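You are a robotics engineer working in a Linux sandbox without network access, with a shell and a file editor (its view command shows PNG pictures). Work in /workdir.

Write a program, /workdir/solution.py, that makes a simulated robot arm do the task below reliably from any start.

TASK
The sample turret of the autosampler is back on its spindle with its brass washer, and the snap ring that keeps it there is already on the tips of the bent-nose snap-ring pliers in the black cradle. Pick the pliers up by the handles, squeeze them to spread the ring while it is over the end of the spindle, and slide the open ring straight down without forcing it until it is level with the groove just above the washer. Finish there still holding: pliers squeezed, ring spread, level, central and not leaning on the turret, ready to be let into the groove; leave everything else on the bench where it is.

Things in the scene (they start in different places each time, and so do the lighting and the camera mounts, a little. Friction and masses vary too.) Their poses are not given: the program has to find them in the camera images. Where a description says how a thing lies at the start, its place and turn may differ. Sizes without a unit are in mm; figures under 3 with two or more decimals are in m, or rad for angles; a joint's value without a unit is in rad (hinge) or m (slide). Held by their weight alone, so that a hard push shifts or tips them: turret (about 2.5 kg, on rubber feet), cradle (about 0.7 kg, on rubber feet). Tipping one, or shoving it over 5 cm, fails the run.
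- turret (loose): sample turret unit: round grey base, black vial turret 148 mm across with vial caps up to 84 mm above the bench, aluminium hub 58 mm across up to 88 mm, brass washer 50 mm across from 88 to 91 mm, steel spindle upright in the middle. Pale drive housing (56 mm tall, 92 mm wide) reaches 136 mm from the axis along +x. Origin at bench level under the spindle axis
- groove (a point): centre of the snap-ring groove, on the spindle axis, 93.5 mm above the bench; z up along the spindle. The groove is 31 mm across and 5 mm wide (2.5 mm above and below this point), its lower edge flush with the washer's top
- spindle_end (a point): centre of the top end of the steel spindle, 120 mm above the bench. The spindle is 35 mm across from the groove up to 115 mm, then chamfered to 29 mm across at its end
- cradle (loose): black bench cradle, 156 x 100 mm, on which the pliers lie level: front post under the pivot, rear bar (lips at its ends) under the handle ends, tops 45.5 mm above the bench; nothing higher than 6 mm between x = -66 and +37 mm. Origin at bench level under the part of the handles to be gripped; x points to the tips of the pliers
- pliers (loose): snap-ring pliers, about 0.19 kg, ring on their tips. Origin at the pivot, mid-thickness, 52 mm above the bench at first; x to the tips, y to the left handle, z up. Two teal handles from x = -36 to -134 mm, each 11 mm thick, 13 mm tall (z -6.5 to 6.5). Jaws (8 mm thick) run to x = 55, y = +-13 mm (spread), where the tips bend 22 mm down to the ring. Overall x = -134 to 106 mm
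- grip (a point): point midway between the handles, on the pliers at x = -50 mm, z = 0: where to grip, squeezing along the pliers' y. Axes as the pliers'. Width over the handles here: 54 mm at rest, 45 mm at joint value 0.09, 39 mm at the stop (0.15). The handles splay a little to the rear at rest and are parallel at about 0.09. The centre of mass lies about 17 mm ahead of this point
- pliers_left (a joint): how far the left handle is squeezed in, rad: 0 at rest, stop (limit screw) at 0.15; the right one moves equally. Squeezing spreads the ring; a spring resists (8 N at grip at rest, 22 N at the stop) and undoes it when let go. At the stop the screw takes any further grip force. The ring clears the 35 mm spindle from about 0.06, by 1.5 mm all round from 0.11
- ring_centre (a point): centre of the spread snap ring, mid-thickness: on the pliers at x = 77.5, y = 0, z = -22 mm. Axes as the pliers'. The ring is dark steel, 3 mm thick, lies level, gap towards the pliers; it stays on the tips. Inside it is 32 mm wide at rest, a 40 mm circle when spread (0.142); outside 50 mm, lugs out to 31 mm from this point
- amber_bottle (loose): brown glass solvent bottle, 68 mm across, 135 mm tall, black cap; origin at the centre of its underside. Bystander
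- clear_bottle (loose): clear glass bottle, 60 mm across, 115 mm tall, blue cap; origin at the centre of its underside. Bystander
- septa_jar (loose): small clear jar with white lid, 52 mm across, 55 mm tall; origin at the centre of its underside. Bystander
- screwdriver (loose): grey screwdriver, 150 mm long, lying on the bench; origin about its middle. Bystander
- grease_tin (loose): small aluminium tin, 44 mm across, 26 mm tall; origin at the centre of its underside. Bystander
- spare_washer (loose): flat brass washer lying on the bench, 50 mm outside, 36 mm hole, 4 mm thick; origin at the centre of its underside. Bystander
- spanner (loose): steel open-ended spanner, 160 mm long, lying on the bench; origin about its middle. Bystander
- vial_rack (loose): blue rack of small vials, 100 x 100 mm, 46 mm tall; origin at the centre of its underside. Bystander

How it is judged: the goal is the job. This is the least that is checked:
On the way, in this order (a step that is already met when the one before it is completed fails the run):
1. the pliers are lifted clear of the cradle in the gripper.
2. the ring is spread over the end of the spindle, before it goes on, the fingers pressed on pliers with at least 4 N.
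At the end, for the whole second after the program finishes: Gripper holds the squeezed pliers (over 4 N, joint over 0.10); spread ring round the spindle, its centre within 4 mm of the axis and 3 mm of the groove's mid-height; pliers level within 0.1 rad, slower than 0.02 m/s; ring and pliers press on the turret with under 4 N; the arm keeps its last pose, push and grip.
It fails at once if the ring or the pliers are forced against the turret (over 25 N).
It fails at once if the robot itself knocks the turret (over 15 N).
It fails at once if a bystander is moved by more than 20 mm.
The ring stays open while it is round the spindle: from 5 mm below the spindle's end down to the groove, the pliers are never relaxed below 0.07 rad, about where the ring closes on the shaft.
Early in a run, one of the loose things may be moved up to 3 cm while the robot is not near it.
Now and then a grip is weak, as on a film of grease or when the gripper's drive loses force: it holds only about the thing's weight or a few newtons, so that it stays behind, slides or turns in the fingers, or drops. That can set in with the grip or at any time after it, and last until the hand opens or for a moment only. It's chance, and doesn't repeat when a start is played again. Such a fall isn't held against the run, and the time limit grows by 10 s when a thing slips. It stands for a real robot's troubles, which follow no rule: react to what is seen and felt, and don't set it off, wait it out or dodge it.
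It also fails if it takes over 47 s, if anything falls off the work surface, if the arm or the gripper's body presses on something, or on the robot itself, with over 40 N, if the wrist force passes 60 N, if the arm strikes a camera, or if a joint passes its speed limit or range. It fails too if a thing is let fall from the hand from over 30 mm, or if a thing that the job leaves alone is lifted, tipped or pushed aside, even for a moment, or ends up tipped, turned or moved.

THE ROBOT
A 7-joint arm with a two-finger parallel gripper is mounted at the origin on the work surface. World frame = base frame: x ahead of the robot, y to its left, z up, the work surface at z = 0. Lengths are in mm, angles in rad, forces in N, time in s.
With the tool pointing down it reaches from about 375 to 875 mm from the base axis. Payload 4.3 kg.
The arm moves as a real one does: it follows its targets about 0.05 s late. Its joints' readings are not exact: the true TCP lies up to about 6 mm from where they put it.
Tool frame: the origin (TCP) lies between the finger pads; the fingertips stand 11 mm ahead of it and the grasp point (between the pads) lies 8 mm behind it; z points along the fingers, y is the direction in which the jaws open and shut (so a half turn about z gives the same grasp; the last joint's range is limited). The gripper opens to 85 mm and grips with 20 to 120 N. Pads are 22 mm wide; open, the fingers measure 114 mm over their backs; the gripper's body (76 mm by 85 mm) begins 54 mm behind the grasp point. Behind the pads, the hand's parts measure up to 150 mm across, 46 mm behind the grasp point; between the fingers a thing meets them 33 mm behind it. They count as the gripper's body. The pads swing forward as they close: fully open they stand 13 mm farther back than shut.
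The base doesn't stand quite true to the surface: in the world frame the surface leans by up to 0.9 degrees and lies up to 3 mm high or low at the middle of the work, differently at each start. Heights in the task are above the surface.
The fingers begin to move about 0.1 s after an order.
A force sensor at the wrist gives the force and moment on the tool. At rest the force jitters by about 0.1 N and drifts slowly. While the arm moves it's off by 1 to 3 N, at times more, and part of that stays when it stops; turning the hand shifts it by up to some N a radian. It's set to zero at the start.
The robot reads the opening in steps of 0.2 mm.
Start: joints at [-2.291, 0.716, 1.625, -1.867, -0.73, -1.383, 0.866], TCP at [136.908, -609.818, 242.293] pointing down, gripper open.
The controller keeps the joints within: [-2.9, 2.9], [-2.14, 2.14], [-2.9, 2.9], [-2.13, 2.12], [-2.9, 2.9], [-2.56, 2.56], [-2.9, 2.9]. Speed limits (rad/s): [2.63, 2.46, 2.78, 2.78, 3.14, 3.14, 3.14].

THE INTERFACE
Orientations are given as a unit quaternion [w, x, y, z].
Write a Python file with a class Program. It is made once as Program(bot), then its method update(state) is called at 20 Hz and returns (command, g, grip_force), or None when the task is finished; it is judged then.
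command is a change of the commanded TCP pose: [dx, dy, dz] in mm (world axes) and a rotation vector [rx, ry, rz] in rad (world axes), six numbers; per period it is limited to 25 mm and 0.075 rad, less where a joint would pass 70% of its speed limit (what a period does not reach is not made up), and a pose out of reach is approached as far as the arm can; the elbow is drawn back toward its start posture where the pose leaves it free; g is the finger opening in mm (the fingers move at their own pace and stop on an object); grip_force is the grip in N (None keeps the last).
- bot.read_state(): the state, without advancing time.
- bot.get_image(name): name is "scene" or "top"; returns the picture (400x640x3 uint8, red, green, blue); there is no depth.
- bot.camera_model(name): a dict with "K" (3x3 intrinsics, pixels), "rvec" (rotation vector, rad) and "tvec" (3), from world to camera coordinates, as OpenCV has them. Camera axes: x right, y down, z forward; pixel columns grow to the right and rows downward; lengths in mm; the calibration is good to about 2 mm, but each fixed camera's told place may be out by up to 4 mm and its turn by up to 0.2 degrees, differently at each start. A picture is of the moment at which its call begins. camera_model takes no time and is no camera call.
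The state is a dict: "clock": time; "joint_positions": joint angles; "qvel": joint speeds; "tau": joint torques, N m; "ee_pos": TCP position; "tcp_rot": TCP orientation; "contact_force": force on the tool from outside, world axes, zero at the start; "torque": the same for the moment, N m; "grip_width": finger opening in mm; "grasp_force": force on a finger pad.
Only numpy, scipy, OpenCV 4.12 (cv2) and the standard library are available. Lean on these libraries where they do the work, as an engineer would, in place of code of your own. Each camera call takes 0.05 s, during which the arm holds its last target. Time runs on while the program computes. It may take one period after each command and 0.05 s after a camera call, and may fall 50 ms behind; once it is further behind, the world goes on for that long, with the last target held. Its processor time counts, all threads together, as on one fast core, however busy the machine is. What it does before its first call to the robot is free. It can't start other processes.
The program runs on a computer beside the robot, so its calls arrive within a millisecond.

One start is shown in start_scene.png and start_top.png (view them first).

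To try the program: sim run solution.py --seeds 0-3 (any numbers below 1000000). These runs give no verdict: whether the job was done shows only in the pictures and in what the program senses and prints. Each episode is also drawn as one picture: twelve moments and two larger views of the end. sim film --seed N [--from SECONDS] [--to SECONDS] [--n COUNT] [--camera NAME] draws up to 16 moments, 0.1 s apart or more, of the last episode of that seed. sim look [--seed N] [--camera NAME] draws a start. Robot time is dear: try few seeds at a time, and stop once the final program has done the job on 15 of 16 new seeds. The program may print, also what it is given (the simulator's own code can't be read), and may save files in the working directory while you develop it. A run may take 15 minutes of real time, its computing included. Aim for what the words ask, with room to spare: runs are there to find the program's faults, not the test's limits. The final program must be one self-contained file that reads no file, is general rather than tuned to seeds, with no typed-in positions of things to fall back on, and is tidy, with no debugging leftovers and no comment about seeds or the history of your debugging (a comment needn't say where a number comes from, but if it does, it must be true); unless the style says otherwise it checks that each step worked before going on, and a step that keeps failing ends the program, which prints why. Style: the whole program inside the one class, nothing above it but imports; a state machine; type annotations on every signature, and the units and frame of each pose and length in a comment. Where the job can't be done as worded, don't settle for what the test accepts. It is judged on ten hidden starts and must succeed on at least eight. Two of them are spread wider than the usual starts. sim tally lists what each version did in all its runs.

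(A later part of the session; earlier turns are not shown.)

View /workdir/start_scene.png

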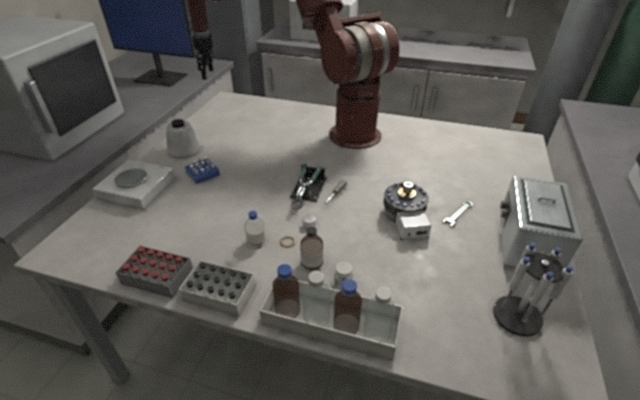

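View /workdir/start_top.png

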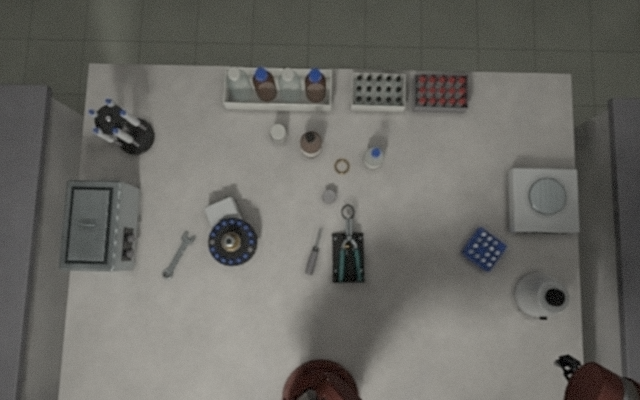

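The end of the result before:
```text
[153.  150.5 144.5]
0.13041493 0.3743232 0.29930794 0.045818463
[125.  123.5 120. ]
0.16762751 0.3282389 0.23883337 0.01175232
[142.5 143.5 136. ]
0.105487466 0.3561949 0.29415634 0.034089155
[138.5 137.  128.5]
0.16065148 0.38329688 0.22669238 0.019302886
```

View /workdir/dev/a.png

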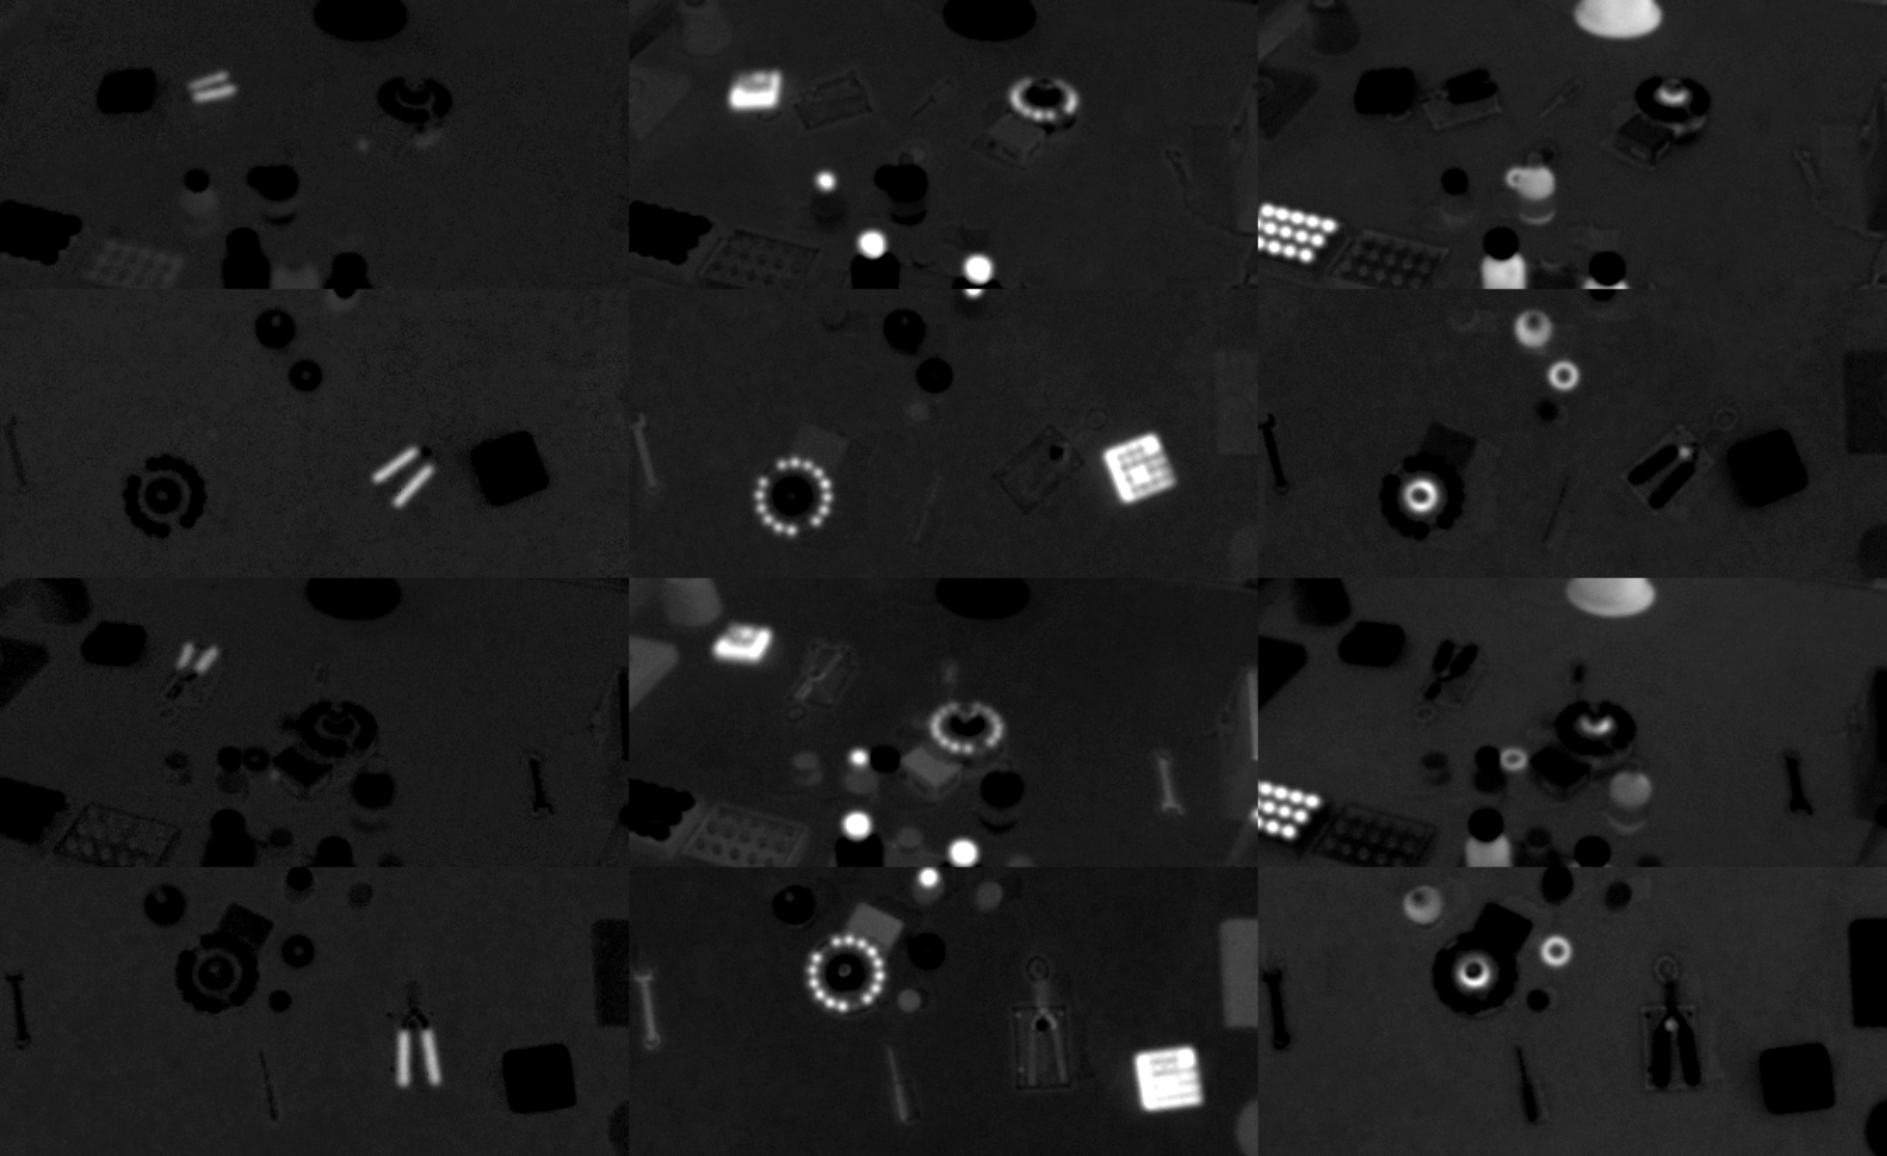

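```bash
cd /workdir; cat > dev/vis.py <<'E'
import pickle,glob,numpy as np,cv2,time
from scipy.spatial.transform import Rotation as R
from scipy.optimize import differential_evolution as de
def Pm(c): return c['K']@np.c_[R.from_rotvec(c['rvec']).as_matrix(),c['tvec']]
def proj(P,X):
    h=X@P[:,:3].T+P[:,3]; return h[...,:2]/h[...,2:]
def back(P,uv,z):
    H=np.c_[P[:,:2],P[:,2]*z+P[:,3]]; h=np.c_[uv,np.ones(len(uv))]@np.linalg.inv(H).T; return h[:,:2]/h[:,2:]
def feats(ims):
    im=np.mean(ims,0,dtype=np.float32); im/=np.median(im[130:300:4,150:520:4].reshape(-1,3),0)
    r,g,b=cv2.split(im); y=im.mean(2)
    y=cv2.GaussianBlur(y,(0,0),.6)
    cl=cv2.morphologyEx(y,cv2.MORPH_CLOSE,cv2.getStructuringElement(cv2.MORPH_ELLIPSE,(7,7)))
    G=lambda a:cv2.GaussianBlur(a,(0,0),.8)
    return dict(teal=np.maximum(0,G(g-r-np.maximum(0,b-g))),blue=G(b-np.maximum(r,g)),brass=G(r-b),dark=cl-y,y=y)
def samp(f,P,X):
    uv=proj(P,X).astype(np.float32); return cv2.remap(f,uv,None,cv2.INTER_CUBIC)
def fit(fn,x0,sp):
    x0=np.array(x0,float);sp=np.array(sp,float)
    r=de(lambda x:-fn(x.T),list(zip(x0-sp,x0+sp)),vectorized=True,updating='deferred',popsize=12,maxiter=70,tol=2e-4,polish=False,rng=0,x0=x0)
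    return r.x,-r.fun
def caps(p,z=83):
    a=p[:,2:3]+np.arange(16)*np.pi/8
    return np.stack([p[:,0:1]+p[:,3:4]*np.cos(a),p[:,1:2]+p[:,3:4]*np.sin(a),a*0+z],-1)
def rot2(p,a): return p@np.array([[np.cos(a),np.sin(a)],[-np.sin(a),np.cos(a)]])
def model(q):
    h=rot2(np.c_[np.linspace(-42,-128,14),np.full(14,17.)],q-.09)
    h=np.c_[h,np.zeros(14)]
    a=np.linspace(.12,2.55,12)
    r=rot2(np.c_[22.5*np.cos(a)-22.5,22.5*np.sin(a)],(.142-q)*55/45)+[100,0]
    r=np.c_[r,np.full(12,-22.)]
    m=[1,-1,1]
    return np.r_[h,h*m],np.r_[r,r*m]
def place(p,X):
    M=R.from_euler('ZYX',p[:,3:6]).as_matrix()
    return X@M.transpose(0,2,1)+p[:,None,:3]
if __name__=='__main__':
  rows=[]
  for f in sorted(glob.glob('dev/p_*.pkl')):
    d=pickle.load(open(f,'rb'))
    P={n:Pm(c) for n,c in d['cam'].items()}; t=time.time(); F={n:feats(d['img'][n][:2]) for n in P}; print('feat',time.time()-t)
    gx,gy=np.meshgrid(np.arange(250,1000,3.),np.arange(-700,700,3.)); G=np.stack([gx,gy,gx*0+83],-1)
    bl=samp(F['top']['blue'],P['top'],G); br=samp(F['top']['brass'],P['top'],G)
    rr=3*np.hypot(*np.mgrid[-25:26,-25:26])
    k=lambda a,b:((rr>a)&(rr<b))/((rr>a)&(rr<b)).sum()
    s=np.minimum(cv2.filter2D(bl,-1,k(55,67)-k(35,47)),cv2.filter2D(br,-1,k(17,27)-k(35,47)))
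    i=np.unravel_index(s.argmax(),s.shape); c=G[i]; print('turret',c,s.max())
    T={}
    for n in P:
        t=time.time();T[n],sc=fit(lambda p:samp(F[n]['blue'],P[n],caps(p)).mean(1),[c[0],c[1],0,61],[20,20,.25,5]); print(n,T[n].round(2),sc,time.time()-t)
    pr=lambda p:np.stack([p[:,:1],p[:,1:2],p[:,:1]*0+120],-1)
    print('hole',fit(lambda p:samp(F['top']['dark'],P['top'],pr(p))[:,0],T['top'][:2],[5,5]))
    G[...,2]=52; te=samp(F['top']['teal'],P['top'],G); pts=G[te>.6*te.max()][:,:2]; m=pts.mean(0); ax=np.linalg.svd(pts-m,full_matrices=False)[2][0]
    if ax[0]<0: ax=-ax
    H,Rg=model(0); Q={}
    for n in P:
        t=time.time()
        Q[n],sc=fit(lambda p:samp(F[n]['teal'],P[n],place(p,H)).mean(1)/.15+samp(F[n]['dark'],P[n],place(p,Rg)).mean(1)/.4,[*(m+85*ax),52,np.arctan2(ax[1],ax[0]),0,0],[20,20,1e-3,.15,1e-4,1e-4]); print(n,Q[n].round(3),sc,time.time()-t)
    r=[]
    for n in P:
      for X in (caps(T[n][None])[0],place(Q[n][None],np.r_[H,Rg])[0]):
        uv=proj(P[n],X); u,v=uv.mean(0).astype(int)
        im=cv2.resize(np.mean(d['img'][n],0)[v-45:v+45,u-45:u+45],None,fx=5,fy=5,interpolation=cv2.INTER_CUBIC)*1.4
        for a in (uv-[u-45,v-45]+.5)*5-.5: cv2.circle(im,tuple(np.round(a).astype(int)),1,(255,0,0),-1)
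        r.append(im)
    rows.append(np.hstack(r))
  cv2.imwrite('dev/a.png',np.clip(np.vstack(rows),0,255)[...,::-1].astype(np.uint8))
E
python3 dev/vis.py
```

View /workdir/dev/a.png

```text
feat 0.05904340744018555
turret [436. 212.  83.] 0.0911659
scene [ 4.3395e+02  2.1471e+02 -1.0000e-02  5.8530e+01] 0.09093695878982544 0.021119117736816406
top [ 4.3558e+02  2.1088e+02 -2.0000e-02  5.9870e+01] 0.13517796993255615 0.0190732479095459
hole (array([434.36520143, 210.74845897]), np.float64(0.43873849511146545))
scene [ 543.126 -155.234   52.001    0.745   -0.      -0.   ] 0.5521208643913269 0.07433676719665527
top [ 535.518 -158.97    52.001    0.745    0.       0.   ] 0.45761099457740784 0.11256146430969238
feat 0.052403926849365234
turret [619. 119.  83.] 0.107883066
scene [ 6.0202e+02  1.1629e+02 -9.0000e-02  5.9680e+01] 0.09347595274448395 0.028151273727416992
top [ 6.1940e+02  1.1908e+02 -9.0000e-02  5.9830e+01] 0.17301277816295624 0.019793987274169922
hole (array([619.49573827, 118.217277  ]), np.float64(0.4542677104473114))
scene [ 500.121 -168.82    52.       0.806   -0.      -0.   ] 0.35727232694625854 0.10803580284118652
top [ 518.456 -164.237   52.       0.821    0.      -0.   ] 0.4176437258720398 0.1134645938873291
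feat 0.04859495162963867
turret [ 583. -217.   83.] 0.09010795
scene [ 5.9290e+02 -2.2178e+02  7.0000e-02  5.8700e+01] 0.08343338966369629 0.022391557693481445
top [ 5.8299e+02 -2.1728e+02  5.0000e-02  5.9580e+01] 0.13680464029312134 0.01507258415222168
hole (array([ 584.62285294, -217.35497179]), np.float64(0.3378662168979645))
scene [507.428 408.158  52.001   0.544  -0.     -0.   ] 0.5582737922668457 0.07874655723571777
top [475.434 417.496  51.999   0.607   0.     -0.   ] 0.6237293481826782 0.10989165306091309
```

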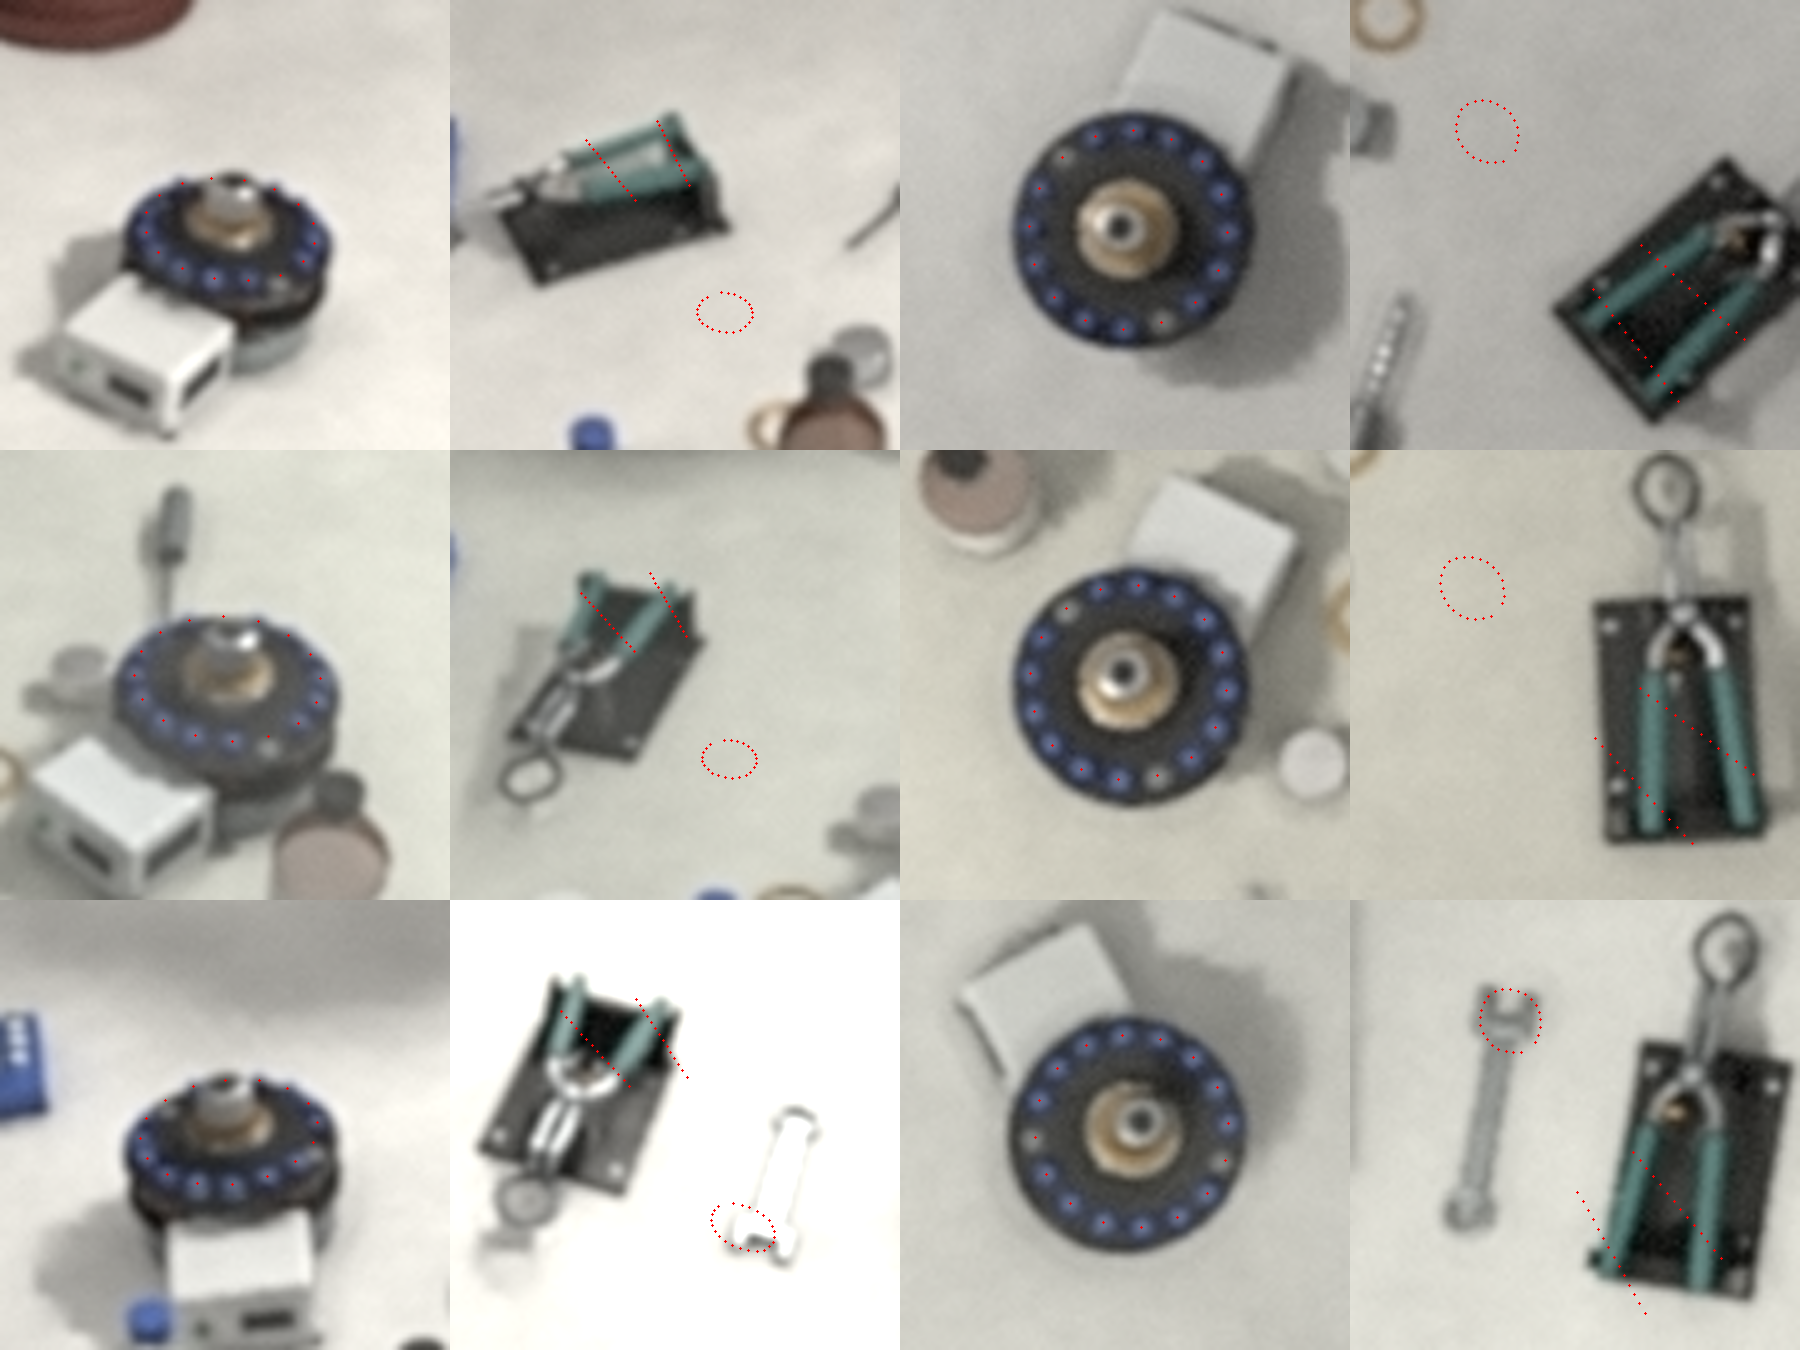

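```bash
cd /workdir; cat > dev/mk.sh <<'E'
#!/bin/bash
sed '/^if __name__/,$d' dev/vis.py > dev/run_ex.py; cat $1 >> dev/run_ex.py
E
chmod +x dev/mk.sh
cat > dev/ex1.py <<'E'
class Program:
    def __init__(s,bot):
        s.bot=bot; s.P={n:Pm(bot.camera_model(n)) for n in('top','scene')}; s.g=85; s.f=40; s.log=[]; s.shots=[]; s.gen=s.main(); s.tag=''
    def update(s,st):
        s.s=st; s.log.append(dict(st,g=s.g,tag=s.tag))
        try: return next(s.gen),s.g,s.f
        except StopIteration:
            pickle.dump(dict(log=s.log,shots=s.shots,P=s.P,T=s.T,Q=s.Q),open('dev/e_%d.pkl'%time.time(),'wb')); return None
    def rot(s): return R.from_quat(s.s['tcp_rot'],scalar_first=True)
    def shot(s,tag):
        im={n:[s.bot.get_image(n) for i in range(2)] for n in s.P}; s.shots.append((tag,s.s,im)); return {n:feats(im[n]) for n in im}
    def wait(s,n):
        for i in range(n): yield np.zeros(6)
    def move(s,p,yaw,v=350,polar=False):
        p0=s.s['ee_pos'].copy(); rv=(R.from_euler('xz',[np.pi,yaw])*s.rot().inv()).as_rotvec(); p=np.array(p,float)
        cyl=lambda p:np.array([np.hypot(*p[:2]),np.arctan2(p[1],p[0]),p[2]])
        n=int(20*max(1.5*np.linalg.norm(p-p0)/v*(1.15 if polar else 1),1.5*np.linalg.norm(rv)/1.2,.3))+1
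        u=np.linspace(0,1,n+1);u=u*u*(3-2*u)
        if polar:
            c=cyl(p0)+u[:,None]*(cyl(p)-cyl(p0)); X=np.c_[c[:,0]*np.cos(c[:,1]),c[:,0]*np.sin(c[:,1]),c[:,2]]
        else: X=p0+u[:,None]*(p-p0)
        for d,e in zip(np.diff(X,axis=0),np.diff(u)): yield np.r_[d,rv*e]
        yield from s.wait(5)
        print(s.tag,round(s.s['clock'],2),'err',(s.s['ee_pos']-p).round(2),(R.from_euler('xz',[np.pi,yaw])*s.rot().inv()).as_rotvec().round(3),'q',s.s['joint_positions'].round(2),'F',s.s['contact_force'].round(2),s.s['torque'].round(3),s.s['grip_width'],round(s.s['grasp_force'],1))
    def main(s):
        F=s.shot('start');P=s.P
        gx,gy=np.meshgrid(np.arange(250,1000,3.),np.arange(-700,700,3.)); G=np.stack([gx,gy,gx*0+83],-1)
        bl=samp(F['top']['blue'],P['top'],G); br=samp(F['top']['brass'],P['top'],G)
        rr=3*np.hypot(*np.mgrid[-25:26,-25:26]); k=lambda a,b:((rr>a)&(rr<b))/((rr>a)&(rr<b)).sum()
        sc=np.minimum(cv2.filter2D(bl,-1,k(55,67)-k(35,47)),cv2.filter2D(br,-1,k(17,27)-k(35,47)))
        c=G[np.unravel_index(sc.argmax(),sc.shape)]
        T,_=fit(lambda p:samp(F['top']['blue'],P['top'],caps(p)).mean(1),[c[0],c[1],0,60],[8,8,.25,1]); s.T=T
        G[...,2]=52; te=samp(F['top']['teal'],P['top'],G); m=G[te>.5*te.max()][:,:2].mean(0)
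        H,Rg=model(0); H=H+[85,0,0]; Rg=Rg+[85,0,0]; n='top'
        fn=lambda p:samp(F[n]['teal'],P[n],place(p,H)).mean(1)/.15+samp(F[n]['dark'],P[n],place(p,Rg)).mean(1)/.4
        C=np.array([[*m,52,a,0,0] for a in np.arange(-np.pi,np.pi,.04)]); x0=C[fn(C).argmax()]
        Q,sc=fit(fn,x0,[10,10,1e-3,.15,1e-4,1e-4]); s.Q=Q; print(T,Q,sc)
        yaw=Q[3]; g=place(Q[None],np.array([[35.,0,0]]))[0,0]
        s.tag='over'; yield from s.move([*g[:2],200],yaw,450,True); s.shot('over')
        s.tag='down'; yield from s.move([*g[:2],50],yaw,250); s.shot('down')
        s.tag='close'
        for w in np.arange(84,49,-2.): s.g=w; yield np.zeros(6)
        yield from s.wait(8); s.shot('closed')
        s.tag='lift'; yield from s.move([*g[:2],110],yaw,100); s.shot('lift')
        yield from s.move([*g[:2],200],yaw,200)
        az=np.arctan2(T[1],T[0])
        for i,dy in enumerate([0,-.8,.8]):
            y=az+dy; u=np.array([np.cos(y),np.sin(y)]); p=T[:2]-127.5*u
            s.tag='at%d'%i; yield from s.move([*p,190],y,350,True); s.shot(s.tag)
            side=np.array([0,-110.*np.sign(dy+1e-3)])
            s.tag='side%d'%i; yield from s.move([*(p+side),190],y,350,True); s.shot(s.tag)
        s.tag='sq'; s.f=100
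        for w in np.arange(50,30,-1.): s.g=w; yield np.zeros(6)
        yield from s.wait(10); s.shot('sq')
E
dev/mk.sh dev/ex1.py; sim run dev/run_ex.py --seeds 1
```

```text
seed 1: ran (22.82 s, 0.07 s of it while the program computed)
  peaks (forces smoothed over 0.04 s; joint_speed as a share of its limit): {'wrist_N': 54.95, 'joint_speed': 0.52}
  printed:
    [ 5.83076760e+02 -2.17318357e+02  5.69670946e-02  5.96465234e+01] [ 4.20852059e+02  3.55598744e+02  5.20006651e+01 -1.84361142e-01
      7.04480412e-06  7.52219812e-05] 1.6635998487472534
    over 4.42 err [-0.29  0.23  0.39] [ 0.001  0.001 -0.001] q [-0.36  0.7   1.68 -2.07 -0.74 -1.26  1.8 ] F [0.33 0.43 0.01] [0.004 0.007 0.008] 84.912 0.0
    down 5.83 err [-2.11 -0.16 -1.38] [ 0.    -0.002 -0.005] q [-0.06  0.77  1.11 -2.13 -0.95 -0.87  1.81] F [0.06 0.63 0.04] [0.013 0.007 0.014] 84.912 0.0
    lift 8.68 err [ 0.76 -0.36  0.18] [-0.     0.001  0.001] q [-0.12  0.66  1.21 -2.1  -0.79 -0.94  1.72] F [ 0.11  0.76 -1.95] [0.003 0.042 0.008] 50.112 10.3
    lift 9.82 err [-0.37  0.53 -0.55] [-0.001 -0.003  0.001] q [-0.21  0.52  1.35 -2.02 -0.58 -1.07  1.59] F [ 0.22  0.84 -1.51] [0.01  0.049 0.006] 50.112 10.3
    at0 12.68 err [-0.86 -1.9  -0.73] [0.003 0.    0.001] q [-0.89  0.3   0.8  -2.12 -0.3  -0.83  0.45] F [ 0.38  0.82 -1.36] [0.014 0.029 0.013] 50.112 10.3
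    side0 13.68 err [1.81 1.04 0.29] [-0.002  0.004  0.   ] q [-1.04  0.39  0.78 -1.99 -0.35 -0.9   0.27] F [ 0.55  0.5  -1.8 ] [0.028 0.028 0.01 ] 50.112 10.3
    at1 15.12 err [-3.76 -1.06  0.3 ] [ 0.004 -0.007 -0.005] q [-0.6   0.39  0.66 -1.96 -0.31 -0.9   1.38] F [-0.06 -0.46 -1.65] [ 0.012  0.013 -0.005] 50.112 10.3
    side1 16.12 err [ 3.87  2.87 -0.61] [-0.009  0.004  0.003] q [-0.43  0.38  0.7  -1.99 -0.31 -0.87  1.6 ] F [-0.18 -0.38 -2.28] [0.007 0.024 0.003] 50.112 10.3
    at2 18.62 err [-2.19 -4.18  0.46] [0.002 0.005 0.005] q [-1.19  0.39  0.99 -2.05 -0.42 -0.91 -0.41] F [-0.1   0.52 -2.13] [-0.006  0.048  0.016] 50.112 10.3
    side2 19.62 err [3.48 5.   0.05] [-0.002  0.001 -0.012] q [-1.32  0.52  1.04 -1.89 -0.52 -1.03 -0.52] F [-0.15  1.28 -1.53] [0.037 0.017 0.018] 50.112 10.3
seed 1 drawn, picture: /workdir/pics/film_5_1.png
1 run
```

View /workdir/pics/film_5_1.png

```bash
cd /workdir; cat > dev/v4.py <<'E'
import sys; sys.path.insert(0,'dev')
from vis import *
np.set_printoptions(suppress=True,linewidth=200,precision=2)
d=pickle.load(open(sorted(glob.glob('dev/e_*.pkl'))[-1],'rb'))
for l in d['log']:
    if l['tag'] in('close','sq') or (l['tag']=='lift' and l['clock']<8.7) or l['tag'] in('side2',): print(l['tag'],round(l['clock'],2),l['g'],l['ee_pos'],l['contact_force'],l['torque']*100,round(l['grip_width'],1),round(l['grasp_force'],1))
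t=[]
for tag,s,im in d['shots'][1:]:
    c=[]
    for n in d['P']:
        u,v=proj(d['P'][n],s['ee_pos']).astype(int)
        I=cv2.copyMakeBorder(np.mean(im[n],0),70,70,70,70,0)
        I=cv2.resize(I[v:v+140,u:u+140],None,fx=2.3,fy=2.3,interpolation=cv2.INTER_CUBIC)*1.3; cv2.putText(I,tag,(5,20),0,.6,(255,255,0),2); c.append(I)
    t.append(np.vstack(c))
while len(t)%6: t.append(t[0]*0)
cv2.imwrite('dev/a.png',np.clip(np.vstack([np.hstack(t[i:i+6]) for i in range(0,len(t),6)]),0,255)[...,::-1].astype(np.uint8))
E
python3 dev/v4.py
```

View /workdir/dev/a.png

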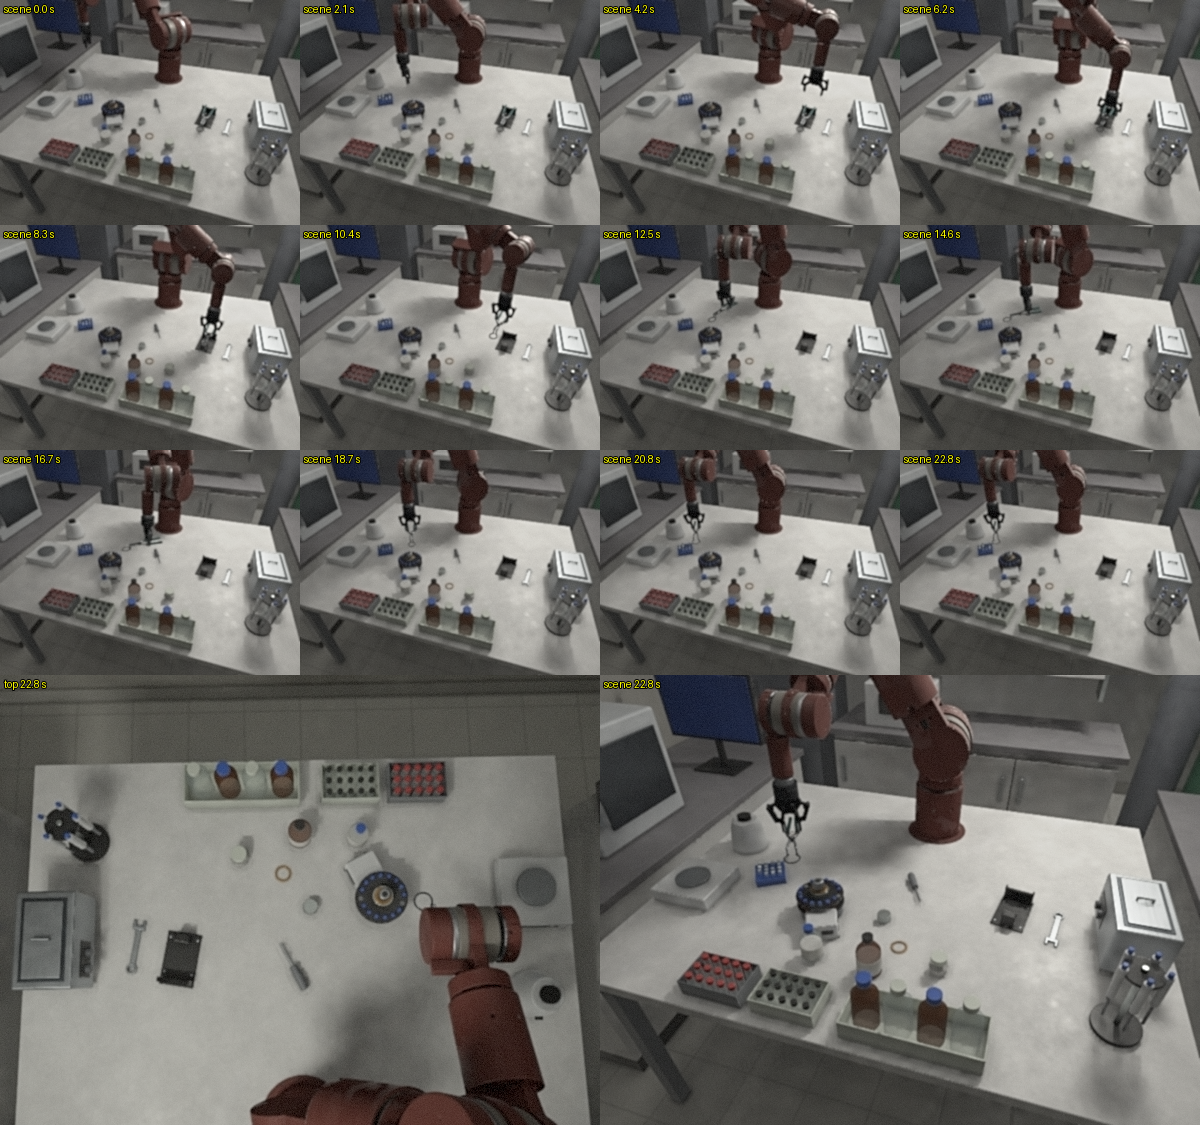

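```text
close 6.08 84.0 [455.53 349.64  50.34] [0.38 0.39 0.42] [ 0.24 -0.16  1.6 ] 84.9 0.0
close 6.12 82.0 [455.6  349.77  50.41] [ 0.34  0.84 -0.13] [0.66 0.37 1.52] 84.9 0.0
close 6.17 80.0 [455.6  349.83  50.44] [-0.03  0.7  -0.09] [0.36 0.36 1.37] 84.0 0.0
close 6.22 78.0 [455.6  349.86  50.46] [ 0.21  0.84 -0.04] [0.02 0.   1.24] 82.1 0.0
close 6.28 76.0 [455.61 349.85  50.45] [0.06 0.67 0.09] [0.23 0.89 1.15] 80.0 0.0
close 6.33 74.0 [455.59 349.84  50.45] [ 0.11  0.68 -0.17] [0.16 0.33 1.08] 78.2 0.0
close 6.38 72.0 [455.55 349.85  50.44] [-0.17  0.88 -0.07] [0.46 1.35 0.66] 76.1 0.0
close 6.42 70.0 [455.52 349.83  50.44] [0.25 0.87 0.08] [0.85 0.91 1.57] 74.0 0.0
close 6.47 68.0 [455.49 349.84  50.44] [0.24 0.77 0.01] [-0.16  0.74  1.01] 72.2 0.0
close 6.53 66.0 [455.48 349.8   50.43] [ 0.05 -0.29  0.64] [-15.91   4.48   2.03] 70.1 0.4
close 6.58 64.0 [455.45 349.85  50.43] [-0.4   0.66  0.26] [-5.73  3.46  2.08] 68.0 0.1
close 6.62 62.0 [455.43 349.8   50.42] [-0.26 -0.81  1.09] [-36.05   8.88   2.92] 66.1 0.9
close 6.67 60.0 [455.44 349.64  50.42] [ 0.12 -2.89  3.28] [-75.     1.98   7.56] 64.0 1.8
close 6.72 58.0 [455.47 349.41  50.42] [-0.46 -2.42  2.72] [-58.89  10.13   5.02] 62.2 1.4
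close 6.78 56.0 [455.57 349.39  50.46] [-0.86 -3.61  4.14] [-92.22  20.77   5.52] 60.1 2.3
close 6.83 54.0 [455.68 349.4   50.49] [-0.28 -1.59  2.27] [-52.77   8.44   5.13] 58.2 1.3
close 6.88 52.0 [455.72 349.41  50.51] [ 0.15 -1.63  2.64] [-60.15   4.09   6.07] 56.1 1.5
close 6.92 50.0 [455.76 349.32  50.54] [-6.45 -8.68 20.91] [-216.57  142.74   22.12] 54.5 14.9
close 6.97 50.0 [455.69 349.16  50.59] [-13.82  -6.49  42.59] [-173.12  288.43   47.3 ] 52.7 24.4
close 7.03 50.0 [455.59 349.21  50.75] [-17.61  -8.1   55.98] [-200.7   368.58   49.65] 51.0 30.7
close 7.08 50.0 [455.58 349.36  50.96] [-15.68  -6.93  45.16] [-173.21  330.24   31.47] 50.6 24.6
close 7.12 50.0 [455.61 349.4   51.06] [-17.17  -7.13  39.77] [-183.07  353.48   27.41] 50.6 23.4
close 7.17 50.0 [455.58 349.41  51.06] [-16.39  -7.09  39.15] [-180.26  339.84   28.12] 50.6 23.5
close 7.22 50.0 [455.59 349.4   51.06] [-16.2   -7.27  39.24] [-181.13  336.53   27.83] 50.6 23.5
close 7.28 50.0 [455.58 349.41  51.06] [-16.21  -7.33  39.1 ] [-181.13  336.38   27.65] 50.6 23.5
close 7.33 50.0 [455.59 349.4   51.06] [-16.16  -7.24  39.17] [-181.15  336.34   28.32] 50.6 23.5
lift 7.58 50.0 [455.6  349.41  51.07] [-15.97  -7.18  39.01] [-179.14  331.39   28.66] 50.6 23.5
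lift 7.62 50.0 [455.49 349.35  51.21] [-9.57 -7.18 28.51] [-181.14  204.56   38.7 ] 50.6 20.6
lift 7.67 50.0 [455.25 349.25  51.87] [ 0.77  0.14 -2.01] [ 2.57 -3.59 -0.91] 50.3 10.2
lift 7.72 50.0 [455.06 349.25  53.43] [ 0.64  0.49 -2.04] [1.79 1.97 1.48] 50.1 10.3
lift 7.78 50.0 [454.79 349.05  56.07] [ 0.21  0.11 -1.76] [0.96 6.27 1.41] 50.1 10.3
lift 7.83 50.0 [454.59 348.81  59.82] [-0.81  1.9  -0.77] [-0.89  3.12  1.49] 50.1 10.3
lift 7.88 50.0 [454.61 348.85  64.5 ] [ 0.05  1.07 -2.6 ] [-0.31  5.34  1.06] 50.1 10.3
lift 7.92 50.0 [454.9  349.11  69.8 ] [-0.25 -0.23 -1.15] [0.82 5.7  1.39] 50.1 10.3
lift 7.97 50.0 [455.32 349.35  75.37] [ 0.6   1.32 -0.93] [1.7  2.35 1.63] 50.1 10.3
lift 8.03 50.0 [455.72 349.43  80.9 ] [-0.32  2.55 -1.3 ] [1.6  4.75 1.41] 50.1 10.3
lift 8.07 50.0 [456.01 349.28  86.2 ] [-1.13  1.61 -1.12] [1.64 3.38 1.82] 50.1 10.3
lift 8.12 50.0 [456.17 349.05  91.15] [ 1.11  0.69 -1.73] [0.37 3.19 1.56] 50.1 10.3
lift 8.18 50.0 [456.2  348.85  95.67] [ 0.15  0.52 -1.54] [0.55 4.71 1.47] 50.1 10.3
lift 8.22 50.0 [456.19 348.72  99.73] [-0.17  1.06 -2.08] [0.61 3.56 1.58] 50.1 10.3
lift 8.28 50.0 [456.13 348.7  103.25] [-0.53  0.77 -1.4 ] [0.45 3.94 0.63] 50.1 10.3
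lift 8.32 50.0 [456.09 348.72 106.18] [-0.35  1.06 -1.74] [0.79 4.88 0.82] 50.1 10.3
lift 8.38 50.0 [456.05 348.75 108.38] [ 0.05  0.56 -0.37] [0.42 3.04 1.16] 50.1 10.3
lift 8.43 50.0 [456.03 348.81 109.76] [ 0.23  0.68 -1.48] [1.28 4.96 1.24] 50.1 10.3
lift 8.47 50.0 [456.03 348.81 110.19] [ 0.29  0.78 -1.83] [1.03 3.95 1.17] 50.1 10.3
lift 8.53 50.0 [456.   348.81 110.18] [ 0.06  0.86 -2.11] [1.16 3.93 0.97] 50.1 10.3
lift 8.57 50.0 [456.01 348.82 110.19] [ 0.04  0.66 -2.08] [0.99 4.94 1.06] 50.1 10.3
lift 8.62 50.0 [456.02 348.82 110.19] [ 0.35  0.54 -1.89] [0.69 4.42 1.43] 50.1 10.3
lift 8.68 50.0 [456.02 348.82 110.18] [ 0.11  0.76 -1.95] [0.3  4.15 0.8 ] 50.1 10.3
side2 18.88 50.0 [ 466.47 -274.1   190.05] [ 0.37  0.91 -1.26] [1.75 0.36 1.03] 50.1 10.3
side2 18.93 50.0 [ 465.68 -274.49  189.56] [ 0.4   2.24 -1.4 ] [11.42  1.7   1.63] 50.1 10.3
side2 18.98 50.0 [ 464.7  -277.23  188.89] [-0.54  4.49 -2.01] [19.61  7.62  2.3 ] 50.1 10.3
side2 19.02 50.0 [ 465.   -284.33  188.76] [-0.88  3.53 -1.63] [17.86  9.7   2.44] 50.1 10.3
side2 19.07 50.0 [ 466.93 -295.55  189.04] [-0.99  1.35 -2.56] [13.28  4.19  2.02] 50.1 10.3
side2 19.12 50.0 [ 469.38 -309.79  189.3 ] [-0.33 -0.6  -3.76] [6.65 0.13 1.86] 50.1 10.3
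side2 19.18 50.0 [ 471.19 -325.56  189.22] [-1.75 -0.81 -2.  ] [-0.38 -2.37  1.99] 50.1 10.3
side2 19.23 50.0 [ 471.81 -341.34  188.73] [ 1.33 -0.4  -0.92] [-6.46 -1.6   1.71] 50.1 10.3
side2 19.27 50.0 [ 471.31 -355.83  187.93] [ 2.89 -0.04 -1.48] [-8.56 -2.39  1.73] 50.1 10.3
side2 19.32 50.0 [ 469.65 -368.3   186.89] [ 0.49 -2.61 -1.65] [-16.71   3.34   0.84] 50.1 10.3
side2 19.38 50.0 [ 468.06 -377.18  186.  ] [-0.49 -2.59 -1.98] [-23.36   7.56   1.24] 50.1 10.3
side2 19.43 50.0 [ 467.38 -381.3   185.6 ] [ 0.26 -1.52 -1.91] [-21.95   6.96   0.86] 50.1 10.3
side2 19.48 50.0 [ 468.27 -381.54  186.29] [-0.56 -0.5  -1.83] [-11.08   6.79   0.7 ] 50.1 10.3
side2 19.52 50.0 [ 470.   -379.92  187.58] [ 0.33  0.15 -2.03] [-2.5   0.15  0.78] 50.1 10.3
side2 19.57 50.0 [ 471.15 -378.08  188.94] [ 0.67  1.49 -1.87] [ 2.74 -0.4   1.04] 50.1 10.3
side2 19.62 50.0 [ 471.38 -377.    190.05] [-0.15  1.28 -1.53] [3.67 1.74 1.85] 50.1 10.3
sq 19.88 50.0 [ 469.73 -378.08  190.7 ] [ 0.24  0.92 -2.28] [-0.17  4.62  1.68] 50.1 10.3
sq 19.93 49.0 [ 469.16 -378.92  190.79] [-0.04  0.79 -2.68] [1.55 4.3  1.89] 50.1 10.3
sq 19.98 48.0 [ 468.52 -380.3   191.14] [-0.63  0.59 -1.8 ] [-2.55  4.2   0.95] 50.1 10.3
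sq 20.02 47.0 [ 468.28 -381.34  191.47] [-0.32  0.71 -2.18] [-3.24  5.88  1.59] 49.2 11.0
sq 20.07 46.0 [ 468.6  -381.5   191.54] [-0.58  0.58 -1.63] [-3.37  4.21  1.18] 48.3 11.7
sq 20.12 45.0 [ 469.03 -380.9   191.25] [-0.33  1.27 -1.49] [-1.03  1.53  1.62] 47.3 12.5
sq 20.18 44.0 [ 469.27 -380.12  190.77] [ 0.05  1.47 -1.23] [0.97 0.57 1.44] 46.2 13.4
sq 20.23 43.0 [ 469.19 -379.58  190.24] [ 0.27  1.8  -1.42] [0.25 3.2  1.14] 45.2 14.9
sq 20.27 42.0 [ 468.87 -379.43  189.78] [ 0.11  1.51 -2.05] [-0.76  6.12  1.28] 44.3 17.2
sq 20.32 41.0 [ 468.54 -379.58  189.5 ] [ 0.11  0.9  -2.11] [-0.74  5.13  1.38] 43.4 19.5
sq 20.38 40.0 [ 468.35 -379.8   189.38] [ 0.04  0.68 -2.03] [-1.11  5.68  1.87] 42.5 21.3
sq 20.43 39.0 [ 468.31 -379.94  189.4 ] [ 0.47  1.17 -2.38] [-1.44  4.21  2.38] 41.5 22.6
sq 20.48 38.0 [ 468.41 -379.94  189.5 ] [ 0.22  0.96 -2.27] [-0.78  3.62  1.44] 40.6 23.8
sq 20.52 37.0 [ 468.59 -379.83  189.61] [ 0.31  1.11 -1.81] [-0.94  3.77  1.2 ] 39.4 25.0
sq 20.57 36.0 [ 468.73 -379.71  189.7 ] [ 0.12  0.72 -1.93] [-0.88  3.14  1.52] 38.5 29.3
sq 20.62 35.0 [ 468.81 -379.61  189.74] [ 0.11  0.46 -2.04] [-0.81  3.04  0.92] 37.8 42.9
sq 20.68 34.0 [ 468.86 -379.53  189.73] [ 0.25  0.75 -1.73] [-0.85  3.26  0.85] 37.1 56.7
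sq 20.73 33.0 [ 468.82 -379.53  189.72] [ 0.09  0.52 -1.77] [-0.8   3.22  1.5 ] 36.4 70.8
sq 20.77 32.0 [ 468.75 -379.55  189.66] [ 0.1   0.77 -1.7 ] [-1.28  2.68  0.37] 35.7 84.9
sq 20.82 31.0 [ 468.71 -379.57  189.61] [ 0.1   0.73 -1.63] [-0.8   3.37  0.76] 35.0 99.2
sq 20.88 31.0 [ 468.67 -379.6   189.57] [-0.03  0.46 -1.99] [-0.57  3.36  0.87] 35.0 99.7
sq 20.93 31.0 [ 468.66 -379.61  189.56] [ 0.19  0.58 -1.75] [-1.33  3.37  0.84] 35.0 99.7
sq 20.98 31.0 [ 468.68 -379.62  189.56] [ 0.29  0.66 -1.85] [-1.23  2.78  1.1 ] 35.0 99.7
sq 21.02 31.0 [ 468.69 -379.59  189.57] [ 0.17  0.62 -1.9 ] [-1.14  3.16  0.75] 35.0 99.7
sq 21.07 31.0 [ 468.7  -379.6   189.59] [ 0.01  0.63 -1.75] [-1.48  3.28  0.95] 35.0 99.7
sq 21.12 31.0 [ 468.74 -379.58  189.6 ] [ 0.14  0.7  -1.77] [-1.46  3.71  1.02] 35.0 99.7
sq 21.18 31.0 [ 468.73 -379.57  189.6 ] [ 0.31  0.84 -1.85] [-0.88  3.44  0.86] 35.0 99.7
sq 21.23 31.0 [ 468.72 -379.59  189.6 ] [ 0.08  0.59 -2.01] [-1.37  4.21  1.05] 35.0 99.7
sq 21.27 31.0 [ 468.72 -379.57  189.59] [ 0.21  0.77 -1.68] [-1.33  3.1   1.23] 35.0 99.7
sq 21.32 31.0 [ 468.71 -379.57  189.58] [ 0.17  0.66 -1.84] [-0.79  3.44  1.19] 35.0 99.7
```

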